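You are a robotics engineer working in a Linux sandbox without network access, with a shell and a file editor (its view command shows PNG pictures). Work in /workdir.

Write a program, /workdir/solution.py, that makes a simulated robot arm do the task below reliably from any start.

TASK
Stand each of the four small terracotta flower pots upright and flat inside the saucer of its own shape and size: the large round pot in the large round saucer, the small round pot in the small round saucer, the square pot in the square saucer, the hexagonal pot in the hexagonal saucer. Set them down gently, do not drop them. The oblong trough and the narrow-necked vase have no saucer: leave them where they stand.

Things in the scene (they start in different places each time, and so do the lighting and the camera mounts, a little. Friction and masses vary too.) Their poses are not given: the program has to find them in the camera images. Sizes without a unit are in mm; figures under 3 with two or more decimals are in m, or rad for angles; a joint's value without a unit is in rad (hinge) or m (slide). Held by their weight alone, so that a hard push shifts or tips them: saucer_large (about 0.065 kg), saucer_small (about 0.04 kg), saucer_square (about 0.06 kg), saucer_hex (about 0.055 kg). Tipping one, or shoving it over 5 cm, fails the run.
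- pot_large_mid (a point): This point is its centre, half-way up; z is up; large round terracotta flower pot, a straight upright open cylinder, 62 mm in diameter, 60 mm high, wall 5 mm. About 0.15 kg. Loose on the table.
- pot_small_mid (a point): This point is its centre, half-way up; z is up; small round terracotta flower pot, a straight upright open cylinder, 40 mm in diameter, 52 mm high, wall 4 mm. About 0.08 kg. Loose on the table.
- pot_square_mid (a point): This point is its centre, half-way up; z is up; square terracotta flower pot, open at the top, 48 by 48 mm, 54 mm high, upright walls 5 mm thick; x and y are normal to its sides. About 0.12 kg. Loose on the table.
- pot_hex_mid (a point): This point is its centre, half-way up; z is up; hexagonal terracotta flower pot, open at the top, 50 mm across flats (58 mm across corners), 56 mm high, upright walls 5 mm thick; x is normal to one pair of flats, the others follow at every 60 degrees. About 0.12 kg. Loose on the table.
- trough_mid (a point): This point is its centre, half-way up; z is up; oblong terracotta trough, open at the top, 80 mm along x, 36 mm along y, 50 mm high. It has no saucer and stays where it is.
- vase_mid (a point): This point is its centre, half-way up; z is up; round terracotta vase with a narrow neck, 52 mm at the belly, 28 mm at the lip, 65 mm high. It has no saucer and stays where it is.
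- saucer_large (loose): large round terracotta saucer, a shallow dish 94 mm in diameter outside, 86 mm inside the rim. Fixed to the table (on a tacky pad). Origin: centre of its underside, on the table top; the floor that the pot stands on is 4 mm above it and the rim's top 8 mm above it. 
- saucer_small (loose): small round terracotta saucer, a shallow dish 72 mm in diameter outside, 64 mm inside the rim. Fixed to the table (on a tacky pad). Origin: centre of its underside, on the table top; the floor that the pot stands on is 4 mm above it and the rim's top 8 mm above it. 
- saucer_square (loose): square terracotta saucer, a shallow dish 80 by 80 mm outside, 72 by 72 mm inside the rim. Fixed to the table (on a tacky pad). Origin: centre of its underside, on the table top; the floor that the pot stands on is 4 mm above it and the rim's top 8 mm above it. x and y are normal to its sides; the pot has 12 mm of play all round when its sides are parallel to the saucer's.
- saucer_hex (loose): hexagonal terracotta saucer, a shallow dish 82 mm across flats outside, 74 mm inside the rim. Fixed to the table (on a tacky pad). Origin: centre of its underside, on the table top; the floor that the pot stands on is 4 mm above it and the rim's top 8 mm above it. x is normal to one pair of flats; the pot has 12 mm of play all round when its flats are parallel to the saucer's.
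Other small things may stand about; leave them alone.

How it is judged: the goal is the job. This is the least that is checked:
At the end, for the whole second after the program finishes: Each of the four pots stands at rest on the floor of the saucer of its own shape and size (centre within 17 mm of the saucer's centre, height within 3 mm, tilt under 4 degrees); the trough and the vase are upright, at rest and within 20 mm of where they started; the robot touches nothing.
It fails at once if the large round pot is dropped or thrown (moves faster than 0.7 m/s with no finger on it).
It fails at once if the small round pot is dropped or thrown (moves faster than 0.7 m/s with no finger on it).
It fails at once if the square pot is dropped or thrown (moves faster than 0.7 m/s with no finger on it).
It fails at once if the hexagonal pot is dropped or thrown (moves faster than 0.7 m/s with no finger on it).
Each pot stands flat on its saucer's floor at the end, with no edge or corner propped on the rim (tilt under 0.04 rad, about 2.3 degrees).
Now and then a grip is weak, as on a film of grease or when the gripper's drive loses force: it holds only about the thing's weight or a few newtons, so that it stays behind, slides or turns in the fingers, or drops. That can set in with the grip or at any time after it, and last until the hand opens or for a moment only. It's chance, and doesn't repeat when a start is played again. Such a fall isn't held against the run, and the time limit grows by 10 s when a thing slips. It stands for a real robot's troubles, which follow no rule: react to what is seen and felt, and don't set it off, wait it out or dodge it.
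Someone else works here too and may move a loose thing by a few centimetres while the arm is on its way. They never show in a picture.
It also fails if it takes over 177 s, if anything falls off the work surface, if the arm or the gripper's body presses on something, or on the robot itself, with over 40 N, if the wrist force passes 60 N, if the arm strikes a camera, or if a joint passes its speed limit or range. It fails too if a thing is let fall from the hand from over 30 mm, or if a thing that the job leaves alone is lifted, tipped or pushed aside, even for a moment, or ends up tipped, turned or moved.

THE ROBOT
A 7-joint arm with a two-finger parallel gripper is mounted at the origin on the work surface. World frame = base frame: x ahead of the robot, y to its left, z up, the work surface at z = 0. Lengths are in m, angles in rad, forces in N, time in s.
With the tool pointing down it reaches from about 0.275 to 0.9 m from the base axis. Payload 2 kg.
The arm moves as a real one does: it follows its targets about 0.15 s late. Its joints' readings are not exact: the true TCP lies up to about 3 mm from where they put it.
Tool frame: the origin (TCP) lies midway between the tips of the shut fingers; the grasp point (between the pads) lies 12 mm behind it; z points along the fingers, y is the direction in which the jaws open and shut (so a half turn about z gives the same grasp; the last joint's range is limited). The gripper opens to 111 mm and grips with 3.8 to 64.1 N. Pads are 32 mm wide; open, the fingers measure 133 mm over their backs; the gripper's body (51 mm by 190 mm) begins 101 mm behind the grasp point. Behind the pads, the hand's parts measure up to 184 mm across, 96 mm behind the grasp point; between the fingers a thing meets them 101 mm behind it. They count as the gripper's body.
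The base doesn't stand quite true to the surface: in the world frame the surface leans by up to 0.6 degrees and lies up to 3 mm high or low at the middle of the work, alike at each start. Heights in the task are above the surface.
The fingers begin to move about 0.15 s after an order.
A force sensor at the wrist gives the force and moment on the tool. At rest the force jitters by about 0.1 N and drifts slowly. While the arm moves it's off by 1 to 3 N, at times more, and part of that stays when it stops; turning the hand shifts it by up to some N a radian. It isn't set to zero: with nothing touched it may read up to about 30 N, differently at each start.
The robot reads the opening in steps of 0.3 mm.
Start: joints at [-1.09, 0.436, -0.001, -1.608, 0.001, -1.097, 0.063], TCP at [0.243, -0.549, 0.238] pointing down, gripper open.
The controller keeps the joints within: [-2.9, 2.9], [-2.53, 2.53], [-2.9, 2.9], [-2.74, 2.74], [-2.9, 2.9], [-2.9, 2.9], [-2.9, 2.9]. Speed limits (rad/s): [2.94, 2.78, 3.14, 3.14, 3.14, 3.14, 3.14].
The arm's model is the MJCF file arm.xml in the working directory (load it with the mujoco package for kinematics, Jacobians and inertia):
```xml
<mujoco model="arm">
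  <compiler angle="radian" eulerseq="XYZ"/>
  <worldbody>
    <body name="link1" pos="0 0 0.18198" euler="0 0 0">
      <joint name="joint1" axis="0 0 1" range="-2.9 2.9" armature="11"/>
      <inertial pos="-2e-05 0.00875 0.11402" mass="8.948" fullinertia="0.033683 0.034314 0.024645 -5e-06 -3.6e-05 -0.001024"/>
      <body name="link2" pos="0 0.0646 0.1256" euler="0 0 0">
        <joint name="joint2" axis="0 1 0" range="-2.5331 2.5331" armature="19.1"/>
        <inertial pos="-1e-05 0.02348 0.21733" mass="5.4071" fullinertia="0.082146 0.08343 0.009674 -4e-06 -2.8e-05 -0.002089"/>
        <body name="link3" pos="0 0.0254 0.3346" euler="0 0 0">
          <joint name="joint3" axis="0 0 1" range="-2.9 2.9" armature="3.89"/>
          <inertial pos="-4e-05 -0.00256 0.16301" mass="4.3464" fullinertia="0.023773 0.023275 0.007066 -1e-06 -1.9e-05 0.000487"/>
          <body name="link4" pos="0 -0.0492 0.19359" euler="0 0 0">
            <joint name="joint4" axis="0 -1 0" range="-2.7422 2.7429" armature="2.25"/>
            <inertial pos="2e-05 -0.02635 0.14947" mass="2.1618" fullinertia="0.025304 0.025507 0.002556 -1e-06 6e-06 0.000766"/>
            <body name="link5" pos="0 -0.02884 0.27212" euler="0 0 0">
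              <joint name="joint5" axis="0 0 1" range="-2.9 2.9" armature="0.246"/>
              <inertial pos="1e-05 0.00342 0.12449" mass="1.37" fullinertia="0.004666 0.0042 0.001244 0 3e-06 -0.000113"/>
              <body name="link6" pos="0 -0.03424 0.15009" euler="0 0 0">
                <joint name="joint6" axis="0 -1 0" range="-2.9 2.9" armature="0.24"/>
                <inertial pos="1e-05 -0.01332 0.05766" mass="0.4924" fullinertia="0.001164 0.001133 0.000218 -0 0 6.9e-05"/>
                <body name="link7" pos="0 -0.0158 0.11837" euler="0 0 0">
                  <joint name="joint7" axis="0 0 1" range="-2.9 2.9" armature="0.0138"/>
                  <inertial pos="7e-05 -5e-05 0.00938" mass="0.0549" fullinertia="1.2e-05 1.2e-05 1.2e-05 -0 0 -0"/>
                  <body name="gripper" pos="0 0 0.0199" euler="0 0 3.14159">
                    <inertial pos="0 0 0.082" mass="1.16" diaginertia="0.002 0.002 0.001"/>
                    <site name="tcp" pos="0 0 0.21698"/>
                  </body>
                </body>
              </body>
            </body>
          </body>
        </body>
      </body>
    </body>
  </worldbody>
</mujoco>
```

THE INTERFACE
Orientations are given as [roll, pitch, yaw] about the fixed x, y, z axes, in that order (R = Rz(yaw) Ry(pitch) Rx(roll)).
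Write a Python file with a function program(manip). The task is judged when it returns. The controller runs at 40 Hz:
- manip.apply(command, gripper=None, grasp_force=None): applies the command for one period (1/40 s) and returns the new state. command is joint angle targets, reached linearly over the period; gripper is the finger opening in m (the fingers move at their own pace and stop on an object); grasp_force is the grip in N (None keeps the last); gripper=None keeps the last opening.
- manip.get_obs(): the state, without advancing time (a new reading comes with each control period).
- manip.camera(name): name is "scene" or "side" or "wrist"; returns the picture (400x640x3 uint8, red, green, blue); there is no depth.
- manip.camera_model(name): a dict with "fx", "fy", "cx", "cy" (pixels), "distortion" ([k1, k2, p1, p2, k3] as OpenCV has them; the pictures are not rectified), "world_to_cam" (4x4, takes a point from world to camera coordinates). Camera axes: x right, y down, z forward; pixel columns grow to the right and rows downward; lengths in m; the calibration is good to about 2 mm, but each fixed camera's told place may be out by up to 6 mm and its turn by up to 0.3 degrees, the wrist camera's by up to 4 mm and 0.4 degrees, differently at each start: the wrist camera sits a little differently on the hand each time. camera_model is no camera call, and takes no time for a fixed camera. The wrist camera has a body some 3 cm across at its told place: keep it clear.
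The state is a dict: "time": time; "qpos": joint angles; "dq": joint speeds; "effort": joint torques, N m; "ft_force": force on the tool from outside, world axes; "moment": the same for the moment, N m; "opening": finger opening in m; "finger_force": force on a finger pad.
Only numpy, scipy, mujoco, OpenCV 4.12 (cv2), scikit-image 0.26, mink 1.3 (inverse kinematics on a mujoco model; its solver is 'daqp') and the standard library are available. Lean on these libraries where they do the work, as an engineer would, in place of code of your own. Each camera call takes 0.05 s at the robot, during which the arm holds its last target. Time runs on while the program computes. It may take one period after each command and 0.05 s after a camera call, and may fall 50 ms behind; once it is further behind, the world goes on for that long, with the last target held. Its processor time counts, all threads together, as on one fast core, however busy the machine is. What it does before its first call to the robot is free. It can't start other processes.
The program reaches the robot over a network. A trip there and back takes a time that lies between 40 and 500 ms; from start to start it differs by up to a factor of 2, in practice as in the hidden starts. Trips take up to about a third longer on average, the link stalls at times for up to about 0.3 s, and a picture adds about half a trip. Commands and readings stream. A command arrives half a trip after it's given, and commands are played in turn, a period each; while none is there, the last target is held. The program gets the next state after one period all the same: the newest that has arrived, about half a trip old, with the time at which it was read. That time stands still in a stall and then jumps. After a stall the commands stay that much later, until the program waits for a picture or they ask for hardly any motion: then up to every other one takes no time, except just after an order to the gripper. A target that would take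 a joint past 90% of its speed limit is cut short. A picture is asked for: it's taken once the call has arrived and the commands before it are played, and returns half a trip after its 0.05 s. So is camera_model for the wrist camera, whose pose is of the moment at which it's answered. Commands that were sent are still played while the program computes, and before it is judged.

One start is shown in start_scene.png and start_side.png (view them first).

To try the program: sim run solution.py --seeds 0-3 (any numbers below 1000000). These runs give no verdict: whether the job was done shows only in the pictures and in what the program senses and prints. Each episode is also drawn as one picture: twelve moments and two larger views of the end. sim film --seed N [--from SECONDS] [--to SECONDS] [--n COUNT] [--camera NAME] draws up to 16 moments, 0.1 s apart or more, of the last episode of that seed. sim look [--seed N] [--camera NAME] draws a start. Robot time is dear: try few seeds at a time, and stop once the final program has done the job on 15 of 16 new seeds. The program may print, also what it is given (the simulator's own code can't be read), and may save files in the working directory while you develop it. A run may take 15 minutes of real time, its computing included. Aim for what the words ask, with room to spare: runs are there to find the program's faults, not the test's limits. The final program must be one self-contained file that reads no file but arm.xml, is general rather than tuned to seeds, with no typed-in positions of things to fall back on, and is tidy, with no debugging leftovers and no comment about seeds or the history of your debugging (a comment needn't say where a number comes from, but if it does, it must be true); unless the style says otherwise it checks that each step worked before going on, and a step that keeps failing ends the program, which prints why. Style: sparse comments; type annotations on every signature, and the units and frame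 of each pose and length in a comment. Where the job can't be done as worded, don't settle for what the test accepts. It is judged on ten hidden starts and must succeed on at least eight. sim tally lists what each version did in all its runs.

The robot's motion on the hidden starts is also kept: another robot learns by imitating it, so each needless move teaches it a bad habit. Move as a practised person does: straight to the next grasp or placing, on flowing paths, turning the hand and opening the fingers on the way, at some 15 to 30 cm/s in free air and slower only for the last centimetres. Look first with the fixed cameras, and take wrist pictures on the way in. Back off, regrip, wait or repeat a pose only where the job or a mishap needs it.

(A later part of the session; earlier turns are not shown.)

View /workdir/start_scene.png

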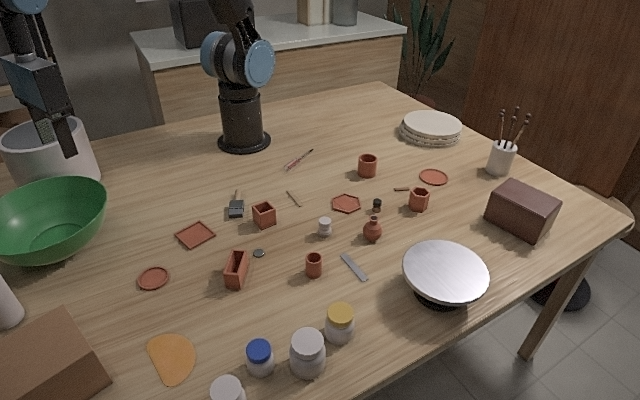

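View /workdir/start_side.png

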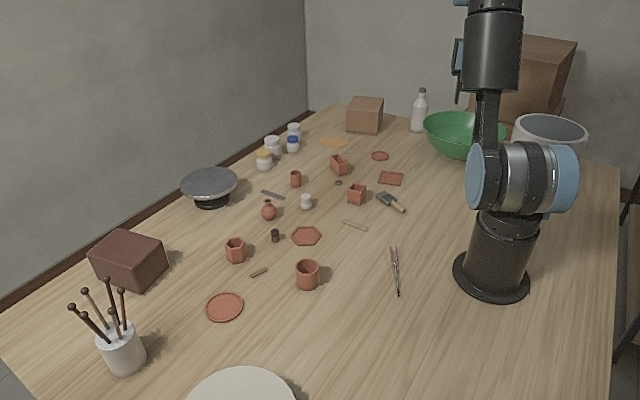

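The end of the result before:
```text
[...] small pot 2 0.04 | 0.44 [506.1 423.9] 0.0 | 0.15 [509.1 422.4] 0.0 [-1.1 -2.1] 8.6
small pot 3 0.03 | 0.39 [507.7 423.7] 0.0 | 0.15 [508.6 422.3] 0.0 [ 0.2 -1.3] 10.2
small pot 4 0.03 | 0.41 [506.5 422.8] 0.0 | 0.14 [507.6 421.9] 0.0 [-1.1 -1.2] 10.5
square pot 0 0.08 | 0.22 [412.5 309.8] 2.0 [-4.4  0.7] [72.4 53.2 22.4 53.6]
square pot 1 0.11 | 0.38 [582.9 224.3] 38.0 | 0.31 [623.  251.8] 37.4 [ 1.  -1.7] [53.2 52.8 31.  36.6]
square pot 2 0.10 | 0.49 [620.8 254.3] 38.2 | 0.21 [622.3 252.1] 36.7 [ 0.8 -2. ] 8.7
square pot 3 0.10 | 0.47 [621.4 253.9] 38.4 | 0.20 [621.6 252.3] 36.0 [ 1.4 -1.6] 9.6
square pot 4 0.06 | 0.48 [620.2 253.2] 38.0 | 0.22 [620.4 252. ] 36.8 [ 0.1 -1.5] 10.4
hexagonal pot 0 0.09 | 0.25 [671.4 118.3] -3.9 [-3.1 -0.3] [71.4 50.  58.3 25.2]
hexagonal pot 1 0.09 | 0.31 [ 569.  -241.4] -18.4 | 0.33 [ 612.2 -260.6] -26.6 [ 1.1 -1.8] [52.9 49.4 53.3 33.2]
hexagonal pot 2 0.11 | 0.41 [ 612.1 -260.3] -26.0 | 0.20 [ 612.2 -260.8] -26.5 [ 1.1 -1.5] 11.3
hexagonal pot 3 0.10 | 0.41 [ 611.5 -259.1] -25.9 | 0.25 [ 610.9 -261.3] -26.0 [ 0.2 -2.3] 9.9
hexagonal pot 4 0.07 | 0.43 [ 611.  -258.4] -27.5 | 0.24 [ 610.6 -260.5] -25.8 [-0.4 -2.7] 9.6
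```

```bash
cd /workdir; PYTHONPATH=dev python - <<'E'
from ed import *
rep("model: dict[str, Any]) -> None:\n","model: dict[str, Any], edge_level: float = 0.42) -> None:\n")
rep("level = 0.42 * np.clip(cv2.dilate(cv2.blur(redness, (3, 3)), np.ones((7, 7))), 0.16, 0.32)","level = edge_level * np.clip(cv2.dilate(cv2.blur(redness, (3, 3)), np.ones((7, 7))), 0.15, 0.32)")
rep('''self.tool_to_cam @ np.linalg.inv(hand)})''','''self.tool_to_cam @ np.linalg.inv(hand)}, 0.52)''')
rep('''method="Nelder-Mead",\n''','''method="Nelder-Mead", bounds=[(-3, 3)] * len(motions),\n''')
rep('''"xatol": 0.15, "fatol": 0.01, "maxfev": 150''','''"xatol": 0.2, "fatol": 0.01, "maxfev": 100''')
rep('''        return self.refine(shape, start, np.diag([0.002, 0.002, 0, 0, 0, 0.06])[[0, 1, 5] if shape.sides else [0, 1]])
''','''        # The fitted height only takes up the camera's error.
        motions = np.diag([0.002, 0.002, 0.002, 0, 0, 0.06 if shape.sides else 0])
        misfit, pose = self.refine(shape, start, motions[motions.any(1)])
        return misfit, pose_at(at_height(pose[:3, 3], near[2, 3]), yaw_of(pose))
''')
between("    def inspect(","    def set_down",'''    def inspect(self, pot: Shape) -> Array:
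        """Locate the pot in the fingers and its saucer in one wrist picture; returns the pot's pose."""
        view = self.arm.look()
        self.check_grip(pot)
        hand = self.arm.pose()
        expected = hand @ self.held
        shifts = 0.002 * np.eye(3, 6)
        misfit, pose = view.refine(pot, view.scan(pot, [expected], level_offsets(0.008, 0.002)), shifts)
        view_pose, pose = pose, pose_at((expected[2, 3] - pose[2, 3]) * UP) @ pose
        if misfit > GOOD_FIT:  # it may have slid along the pads or swung between them
            swing = np.append(np.zeros(3), 0.06 * hand[:3, 1])
            swung = [displaced(expected, count * swing, transform(expected, pot.height * UP)) for count in range(-9, 10, 3)]
            slides = np.mgrid[-0.018:0.019:0.003, -0.003:0.004:0.003, -0.016:0.033:0.004].reshape(3, -1).T  # m, tool frame
            slip_misfit, slipped = view.refine(pot, view.scan(pot, swung, slides @ hand[:3, :3].T), np.vstack([shifts, swing]))
            if slip_misfit < misfit - 0.08:
                print(f"{pot.name}: it has shifted in the fingers")
                view_pose = pose = slipped
                self.height_doubt = 0.012
        self.held = np.linalg.inv(hand) @ pose
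        view.hide(transform(view_pose, pot.corners))
        self.find(view, SAUCER_OF[pot])
        return pose

''')
rep("FLOOR + (0.015 if touched else 0.006)","FLOOR + 0.005 + (self.height_doubt if touched else 0)")
rep('''            if arm.pose()[2, 3] < slow[2] + 0.02:
''','''            to_go = arm.pose()[2, 3] - slow[2]
            if to_go < 0.02:
''')
rep("np.median(loads[-16:]) > TOUCH_FORCE\n","np.median(loads[-16:]) > TOUCH_FORCE * (2 if to_go > 0 else 1)\n")
rep("        self.arm.travel(hand, lambda","        self.arm.set_jaws(0.0)\n        self.arm.travel(hand, lambda")
save()
E
export OMP_NUM_THREADS=1; python dev/e.py; cat solution.py dev/rec.py > dev/v.py; sim run dev/v.py --seeds 2-5
```

```text
large pot 0 0.21 | 0.21 [497.7 -99.2] 0.0 [5.  8.8] [21.1 53.4 54.5 48.3]
large pot 1 0.08 | 0.33 [ 355.7 -244.9] 0.0 | 0.10 [ 402.6 -277.9] 0.0 [-0.7  1.9] [ 9.7 51.4 55.3 47.6]
large pot 2 0.07 | 0.44 [ 401.3 -279.2] 0.0 | 0.14 [ 402.9 -277.6] 0.0 [-0.5  1.8] 9.7
large pot 3 0.07 | 0.37 [ 401.2 -279.1] 0.0 | 0.14 [ 402.3 -277.4] 0.0 [-0.4  1.8] 9.9
large pot 4 0.07 | 0.35 [ 399.9 -277.3] 0.0 | 0.11 [ 401.5 -276.3] 0.0 [-2.2  1.1] 10.1
small pot 0 0.11 | 0.23 [686.6 -76.8] 0.0 [7.  9.5] [100.   18.9  72.8 100. ]
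small pot 1 0.07 | 0.27 [440.4  92.5] 0.0 | 0.10 [494.1  95. ] 0.0 [-2.7  2.2] [100.    6.9  78.9  74.1]
small pot 2 0.06 | 0.46 [495.8  93.2] 0.0 | 0.14 [495.9  95.1] 0.0 [1.  2.3] 10.1
small pot 3 0.06 | 0.34 [493.9  92.9] 0.0 | 0.12 [494.9  95. ] 0.0 [-0.6  2. ] 9.6
small pot 4 0.05 | 0.35 [493.   93.5] 0.0 | 0.11 [493.1  95.2] 0.0 [-1.2  1.2] 10.2
square pot 0 0.19 | 0.21 [679.8  79.9] -45.0 [-2.3 12.1] [66.  51.8 21.4 46.5]
square pot 1 0.19 | 0.25 [ 447.9 -429.7] -14.3 | 0.13 [ 502.  -448.1] -18.2 [-0.1  1.6] [59.8 52.8  9.8 41.7]
square pot 2 0.16 | 0.40 [ 501.5 -449.9] -13.8 | 0.14 [ 502.3 -448.2] -17.9 [-0.   1.6] 8.5
square pot 3 0.17 | 0.40 [ 500.9 -449.7] -14.4 | 0.10 [ 501.9 -448.1] -17.7 [-0.3  1.8] 8.7
square pot 4 0.12 | 0.36 [ 500.7 -448.5] -14.1 | 0.11 [ 501.1 -446.7] -18.1 [-0.7  0.6] 8.6
hexagonal pot 0 0.22 | 0.21 [622.3 293.3] -19.5 [-2.6 13.6] [67.2 47.8 53.5 21.3]
hexagonal pot 1 0.13 | 0.28 [ 581.  -288.1] -4.0 | 0.11 [ 636.1 -304.2] -9.4 [-1.3  2.2] [60.  52.9 56.9  9.5]
hexagonal pot 2 0.15 | 0.36 [ 635.3 -306.3] -5.3 | 0.14 [ 636.8 -301.7] -9.0 [-0.6  2.1] 6.6
hexagonal pot 3 0.12 | 0.32 [ 634.5 -306.1] -5.3 | 0.11 [ 636.4 -301.7] -9.1 [-1.2  2.2] 6.6
hexagonal pot 4 0.10 | 0.35 [ 634.8 -305.1] -5.1 | 0.10 [ 635.6 -300.8] -9.4 [-0.7  1.1] 7.2
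large pot 0 0.21 | 0.23 [514.3 116.5] 0.0 [-3.1 -0.8] [22.1 54.3 54.5 48. ]
large pot 1 0.08 | 0.41 [612.5 -88.5] 0.0 | 0.13 [661.7 -98.8] 0.0 [-2.6 -2. ] [12.7 52.5 55.5 50.4]
large pot 2 0.07 | 0.46 [661.  -97.3] 0.0 | 0.14 [661.9 -97.4] 0.0 [-0.9 -1.2] 10.9
large pot 3 0.07 | 0.41 [660.9 -97.1] 0.0 | 0.12 [661.5 -97.5] 0.0 [-0.8 -1.4] 11.2
large pot 4 0.06 | 0.40 [659.7 -96.7] 0.0 | 0.10 [660.2 -97.2] 0.0 [-1.8 -1.6] 11.3
small pot 0 0.17 | 0.22 [ 539.9 -435.1] 0.0 [-4.2 -0.2] [100.   23.9  72.   72. ]
small pot 1 0.06 | 0.42 [471.3 390.3] 0.0 | 0.12 [508.3 422.6] 0.0 [-0.8 -0.9] [100.   11.1  81.2  72.3]
small pot 2 0.06 | 0.44 [506.7 424.5] 0.0 | 0.15 [508.5 422.2] 0.0 [-0.2 -2.1] 9.1
small pot 3 0.06 | 0.38 [507.8 423.8] 0.0 | 0.12 [508.1 422.1] 0.0 [ 0.4 -1.3] 10.2
small pot 4 0.05 | 0.40 [507.2 423.3] 0.0 | 0.11 [507.1 421.7] 0.0 [-0.2 -1.2] 10.4
square pot 0 0.21 | 0.21 [411.2 309.9] 2.1 [-5.6  0.6] [73.2 52.9 22.1 49.2]
square pot 1 0.18 | 0.34 [582.7 224.2] 38.3 | 0.15 [621.8 252.3] 36.9 [ 0.7 -1.7] [52.8 51.6 15.3 35.5]
square pot 2 0.17 | 0.47 [620.7 254.2] 38.3 | 0.15 [621.7 252.5] 36.5 [ 0.7 -2. ] 9.3
square pot 3 0.17 | 0.45 [622.3 254.3] 38.5 | 0.12 [621.3 252.2] 36.4 [ 2.4 -1.3] 9.0
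square pot 4 0.10 | 0.47 [620.4 253.3] 38.1 | 0.12 [620.2 252.2] 36.3 [ 0.4 -1.4] 10.5
hexagonal pot 0 0.23 | 0.25 [670.3 118.3] -4.1 [-4.3 -0.4] [71.5 48.3 57.5 25.1]
hexagonal pot 1 0.14 | 0.32 [ 568.7 -241.4] -18.0 | 0.16 [ 610.8 -261.4] -25.9 [ 0.8 -1.7] [55.3 47.3 52.6 15.5]
hexagonal pot 2 0.09 | 0.40 [ 612.3 -260.3] -26.2 | 0.14 [ 612.1 -261.1] -26.7 [ 1.2 -1.5] 11.0
hexagonal pot 3 0.07 | 0.40 [ 611.5 -259.8] -27.4 | 0.11 [ 611.5 -260.7] -27.2 [ 0.7 -1.7] 11.1
hexagonal pot 4 0.05 | 0.42 [ 611.3 -259. ] -28.2 | 0.12 [ 610.6 -260.1] -27.0 [ 0.2 -2.3] 10.5
seed 2: ran (43.74 s, 0.65 s of it while the program computed)
  peaks (forces smoothed over 0.04 s; joint_speed as a share of its limit): {'wrist_N': 11.78, 'joint_speed': 0.22}; upsets: ['pot_large was moved 19 mm at 3.4 s']
  printed:
        2.9 loc hexagonal pot 0.15 [-9.  -6.4] 
        8.3 loc hexagonal saucer 0.15 [-5.  -8.3] 
        8.3 held [0.39] [-2.7  1.  22. ] tilt -0.00 z 91.9 play 5.3
       10.9 loc hexagonal saucer 0.16 [-1.2 -1.4] 
       10.9 held [0.41] [-2.1  1.  22. ] tilt -0.00 z 1.3 play 9.5
       12.9 loc small pot 0.20 [-6.1 -9.2] 
       18.4 loc small saucer 0.11 [-11.   -6.6] 
       18.4 held [0.37] [-1.4  1.7 22. ] tilt 0.00 z 92.4 play 1.3
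       21.2 loc small saucer 0.17 [0.3 1.8] 
       21.2 held [0.4] [-2.7  1.7 22. ] tilt 0.00 z -1.9 play 10.1
       23.4 loc large pot 0.24 [  7.6 -16. ] 
    large pot: it slipped out of the fingers
       26.8 loc large pot 0.22 [-2.5 -2.1] 
       30.2 loc large saucer 0.13 [-9.2 -7.2] 
       30.2 held [0.42] [ 1.7  1.9 22. ] tilt -0.00 z 91.9 play 7.5
       32.4 loc large saucer 0.14 [ 0.1 -0.6] 
       32.4 held [0.44, 0.43] [ 1.2  1.6 22. ] tilt -0.00 z 3.2 play 10.9
       34.5 loc square pot 0.20 [-13.1  -5.3] 
       38.2 loc square saucer 0.12 [-8.6 -8.1] 
       38.2 held [0.37] [ 2.2  1.1 22. ] tilt -0.00 z 92.4 play -31.8
       40.4 loc square saucer 0.15 [ 0.  -0.7] 
       40.4 held [0.4] [ 2.1  1.5 22. ] tilt -0.00 z 2.3 play 11.6
    All four pots stand in their saucers.
    log 46276
seed 3: ran (44.38 s, 0.62 s of it while the program computed)
  peaks (forces smoothed over 0.04 s; joint_speed as a share of its limit): {'wrist_N': 11.52, 'joint_speed': 0.21}; upsets: ['pot_large was moved 25 mm at 1.8 s']
  printed:
        2.9 loc large pot 0.19 [-17.8  28. ] MOVED
        6.7 loc large saucer 0.11 [-5.3  3.2] 
        6.7 held [0.44, 0.45] [ 0.   0.9 22. ] tilt -0.00 z 92.5 play 4.7
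        8.8 loc large saucer 0.15 [-0.1 -0.8] 
        8.8 held [0.51, 0.49] [-2.3  1.  22. ] tilt -0.00 z 2.4 play 9.5
       11.1 loc hexagonal pot 0.18 [-5.6  2.4] 
    hexagonal pot: it slipped out of the fingers
       14.2 loc hexagonal pot 0.17 [-0.  -1.5] 
       18.4 loc hexagonal saucer 0.12 [-3.9  1.5] 
       18.4 held [0.36] [-0.9  0.8 22. ] tilt -0.00 z 92.4 play 7.7
       20.6 loc hexagonal saucer 0.16 [-0.3 -1.2] 
       20.6 held [0.37] [-0.9  0.8 22. ] tilt -0.00 z 2.4 play 10.6
       22.5 loc square pot 0.19 [-4.4  0.3] 
       25.8 loc square saucer 0.13 [-3.8  0.9] 
       25.8 held [0.36] [-0.2  0.5 22. ] tilt -0.00 z 91.9 play -9.5
       27.9 loc square saucer 0.16 [ 0.  -1.3] 
       27.9 held [0.42] [-1.3  0.1 22. ] tilt 0.00 z 3.3 play 10.4
       30.0 loc small pot 0.25 [-5.1  0.6] 
    small pot: it slipped out of the fingers
       33.2 loc small pot 0.25 [1.3 0.4] 
       39.0 loc small saucer 0.10 [-5.1  4.4] 
       39.0 held [0.34] [-0.1  1.5 22. ] tilt 0.00 z 92.2 play 5.6
       41.1 loc small saucer 0.16 [-0.4  1.7] 
       41.1 held [0.4] [ 1.6  1.2 22. ] tilt 0.00 z 6.6 play 8.4
    All four pots stand in their saucers.
    log 67091
seed 4: ran (42.56 s, 0.98 s of it while the program computed)
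  peaks (forces smoothed over 0.04 s; joint_speed as a share of its limit): {'wrist_N': 12.33, 'joint_speed': 0.39}
  printed:
        2.8 loc large pot 0.19 [ 3.7 -4.9] 
        6.3 loc large saucer 0.11 [ 4.3 -5.6] 
        6.3 held [0.43, 0.43] [-0.7  1.1 22. ] tilt 0.00 z 92.8 play -24.6
        8.5 loc large saucer 0.15 [-0.2 -1.1] 
        8.5 held [0.49, 0.49] [ 0.2  0.8 22. ] tilt 0.00 z 2.5 play 10.2
       10.7 loc hexagonal pot 0.27 [ 6.5 -5.5] 
       14.3 loc hexagonal saucer 0.11 [ 6.5 -6.3] 
       14.3 held [0.38] [-0.3  1.  22. ] tilt 0.00 z 92.8 play 3.0
       16.5 loc hexagonal saucer 0.18 [-0.6 -1. ] 
       16.5 held [0.42, 0.41] [ 0.4  1.  22. ] tilt 0.00 z 3.1 play 10.1
       18.4 loc square pot 0.22 [ 3.9 -9.1] 
       22.6 loc square saucer 0.12 [ 5.6 -6.2] 
       22.6 held [0.41] [ 1.2  1.1 22. ] tilt 0.00 z 92.6 play 6.7
       24.8 loc square saucer 0.18 [ 2.  -0.4] 
       24.8 held [0.45, 0.42] [ 2.5  1.  22. ] tilt 0.00 z 3.4 play 10.2
       26.8 loc small pot 0.23 [ 7.6 -5.7] 
    small pot: it has shifted in the fingers
       31.7 loc small saucer 0.17 [ 4.5 -8.4] 
       31.7 held [0.51, 0.37] [-12.7   0.5  36.9] tilt 0.13 z 76.9 play -22.5
    small pot: it has shifted in the fingers
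       35.7 loc small saucer 0.16 [-0.4  1.1] 
       35.7 held [0.51, 0.43] [-24.3   0.9  30.5] tilt 0.38 z -4.0 play 1.9
    small pot: not seated, setting it down again
       39.3 loc small saucer 0.20 [ 1.1 -1.6] 
       39.3 held [0.56, 0.5] [-23.3   0.9  30.9] tilt 0.38 z -4.7 play 10.0
    All four pots stand in their saucers.
    log 64053
seed 5: ran (38.33 s, 0.82 s of it while the program computed)
  peaks (forces smoothed over 0.04 s; joint_speed as a share of its limit): {'wrist_N': 11.94, 'joint_speed': 0.23}
  printed:
        3.4 loc square pot 0.17 [ 2.5 -2.8] 
        6.9 loc square saucer 0.12 [ 1.1 -2.9] 
        6.9 held [0.31] [-1.4  1.9 22. ] tilt -0.00 z 93.2 play -29.1
        8.9 loc square saucer 0.17 [1.1 0.9] 
        8.9 held [0.35] [-1.1  2.2 22. ] tilt -0.00 z 4.3 play 10.0
       10.9 loc large pot 0.20 [-2.3  0.6] 
       15.8 loc large saucer 0.11 [2.6 0.7] 
       15.8 held [0.47, 0.48] [ 4.1  2.1 22. ] tilt 0.00 z 92.2 play -8.3
       18.3 loc large saucer 0.14 [ 0.4 -1.1] 
       18.3 held [0.49, 0.48] [ 3.7  2.2 22. ] tilt 0.00 z 1.5 play 10.8
       20.3 loc hexagonal pot 0.21 [4.8 0.3] 
       23.9 loc hexagonal saucer 0.14 [ 1.2 -1.9] 
       23.9 held [0.42] [ 0.1  2.2 22. ] tilt -0.00 z 92.8 play 9.9
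      NOTOUCH
       26.7 loc hexagonal saucer 0.17 [1.1 2. ] 
       26.7 held [0.47, 0.46] [-0.7  2.1 22. ] tilt -0.00 z -3.2 play 9.0
       28.9 loc small pot 0.27 [ 1.9 -2.7] 
       32.8 loc small saucer 0.11 [ 2.2 -0.5] 
       32.8 held [0.41] [ 0.4  2.7 22. ] tilt 0.00 z 92.0 play 10.0
       35.1 loc small saucer 0.15 [-0.8 -0.1] 
       35.1 held [0.43, 0.42] [ 0.2  2.9 22. ] tilt 0.00 z 3.0 play 11.1
    All four pots stand in their saucers.
    log 94430
seed 2 drawn, picture: /workdir/pics/film_18_2.png
seed 3 drawn, picture: /workdir/pics/film_18_3.png
seed 4 drawn, picture: /workdir/pics/film_18_4.png
seed 5 drawn, picture: /workdir/pics/film_18_5.png
4 run
```

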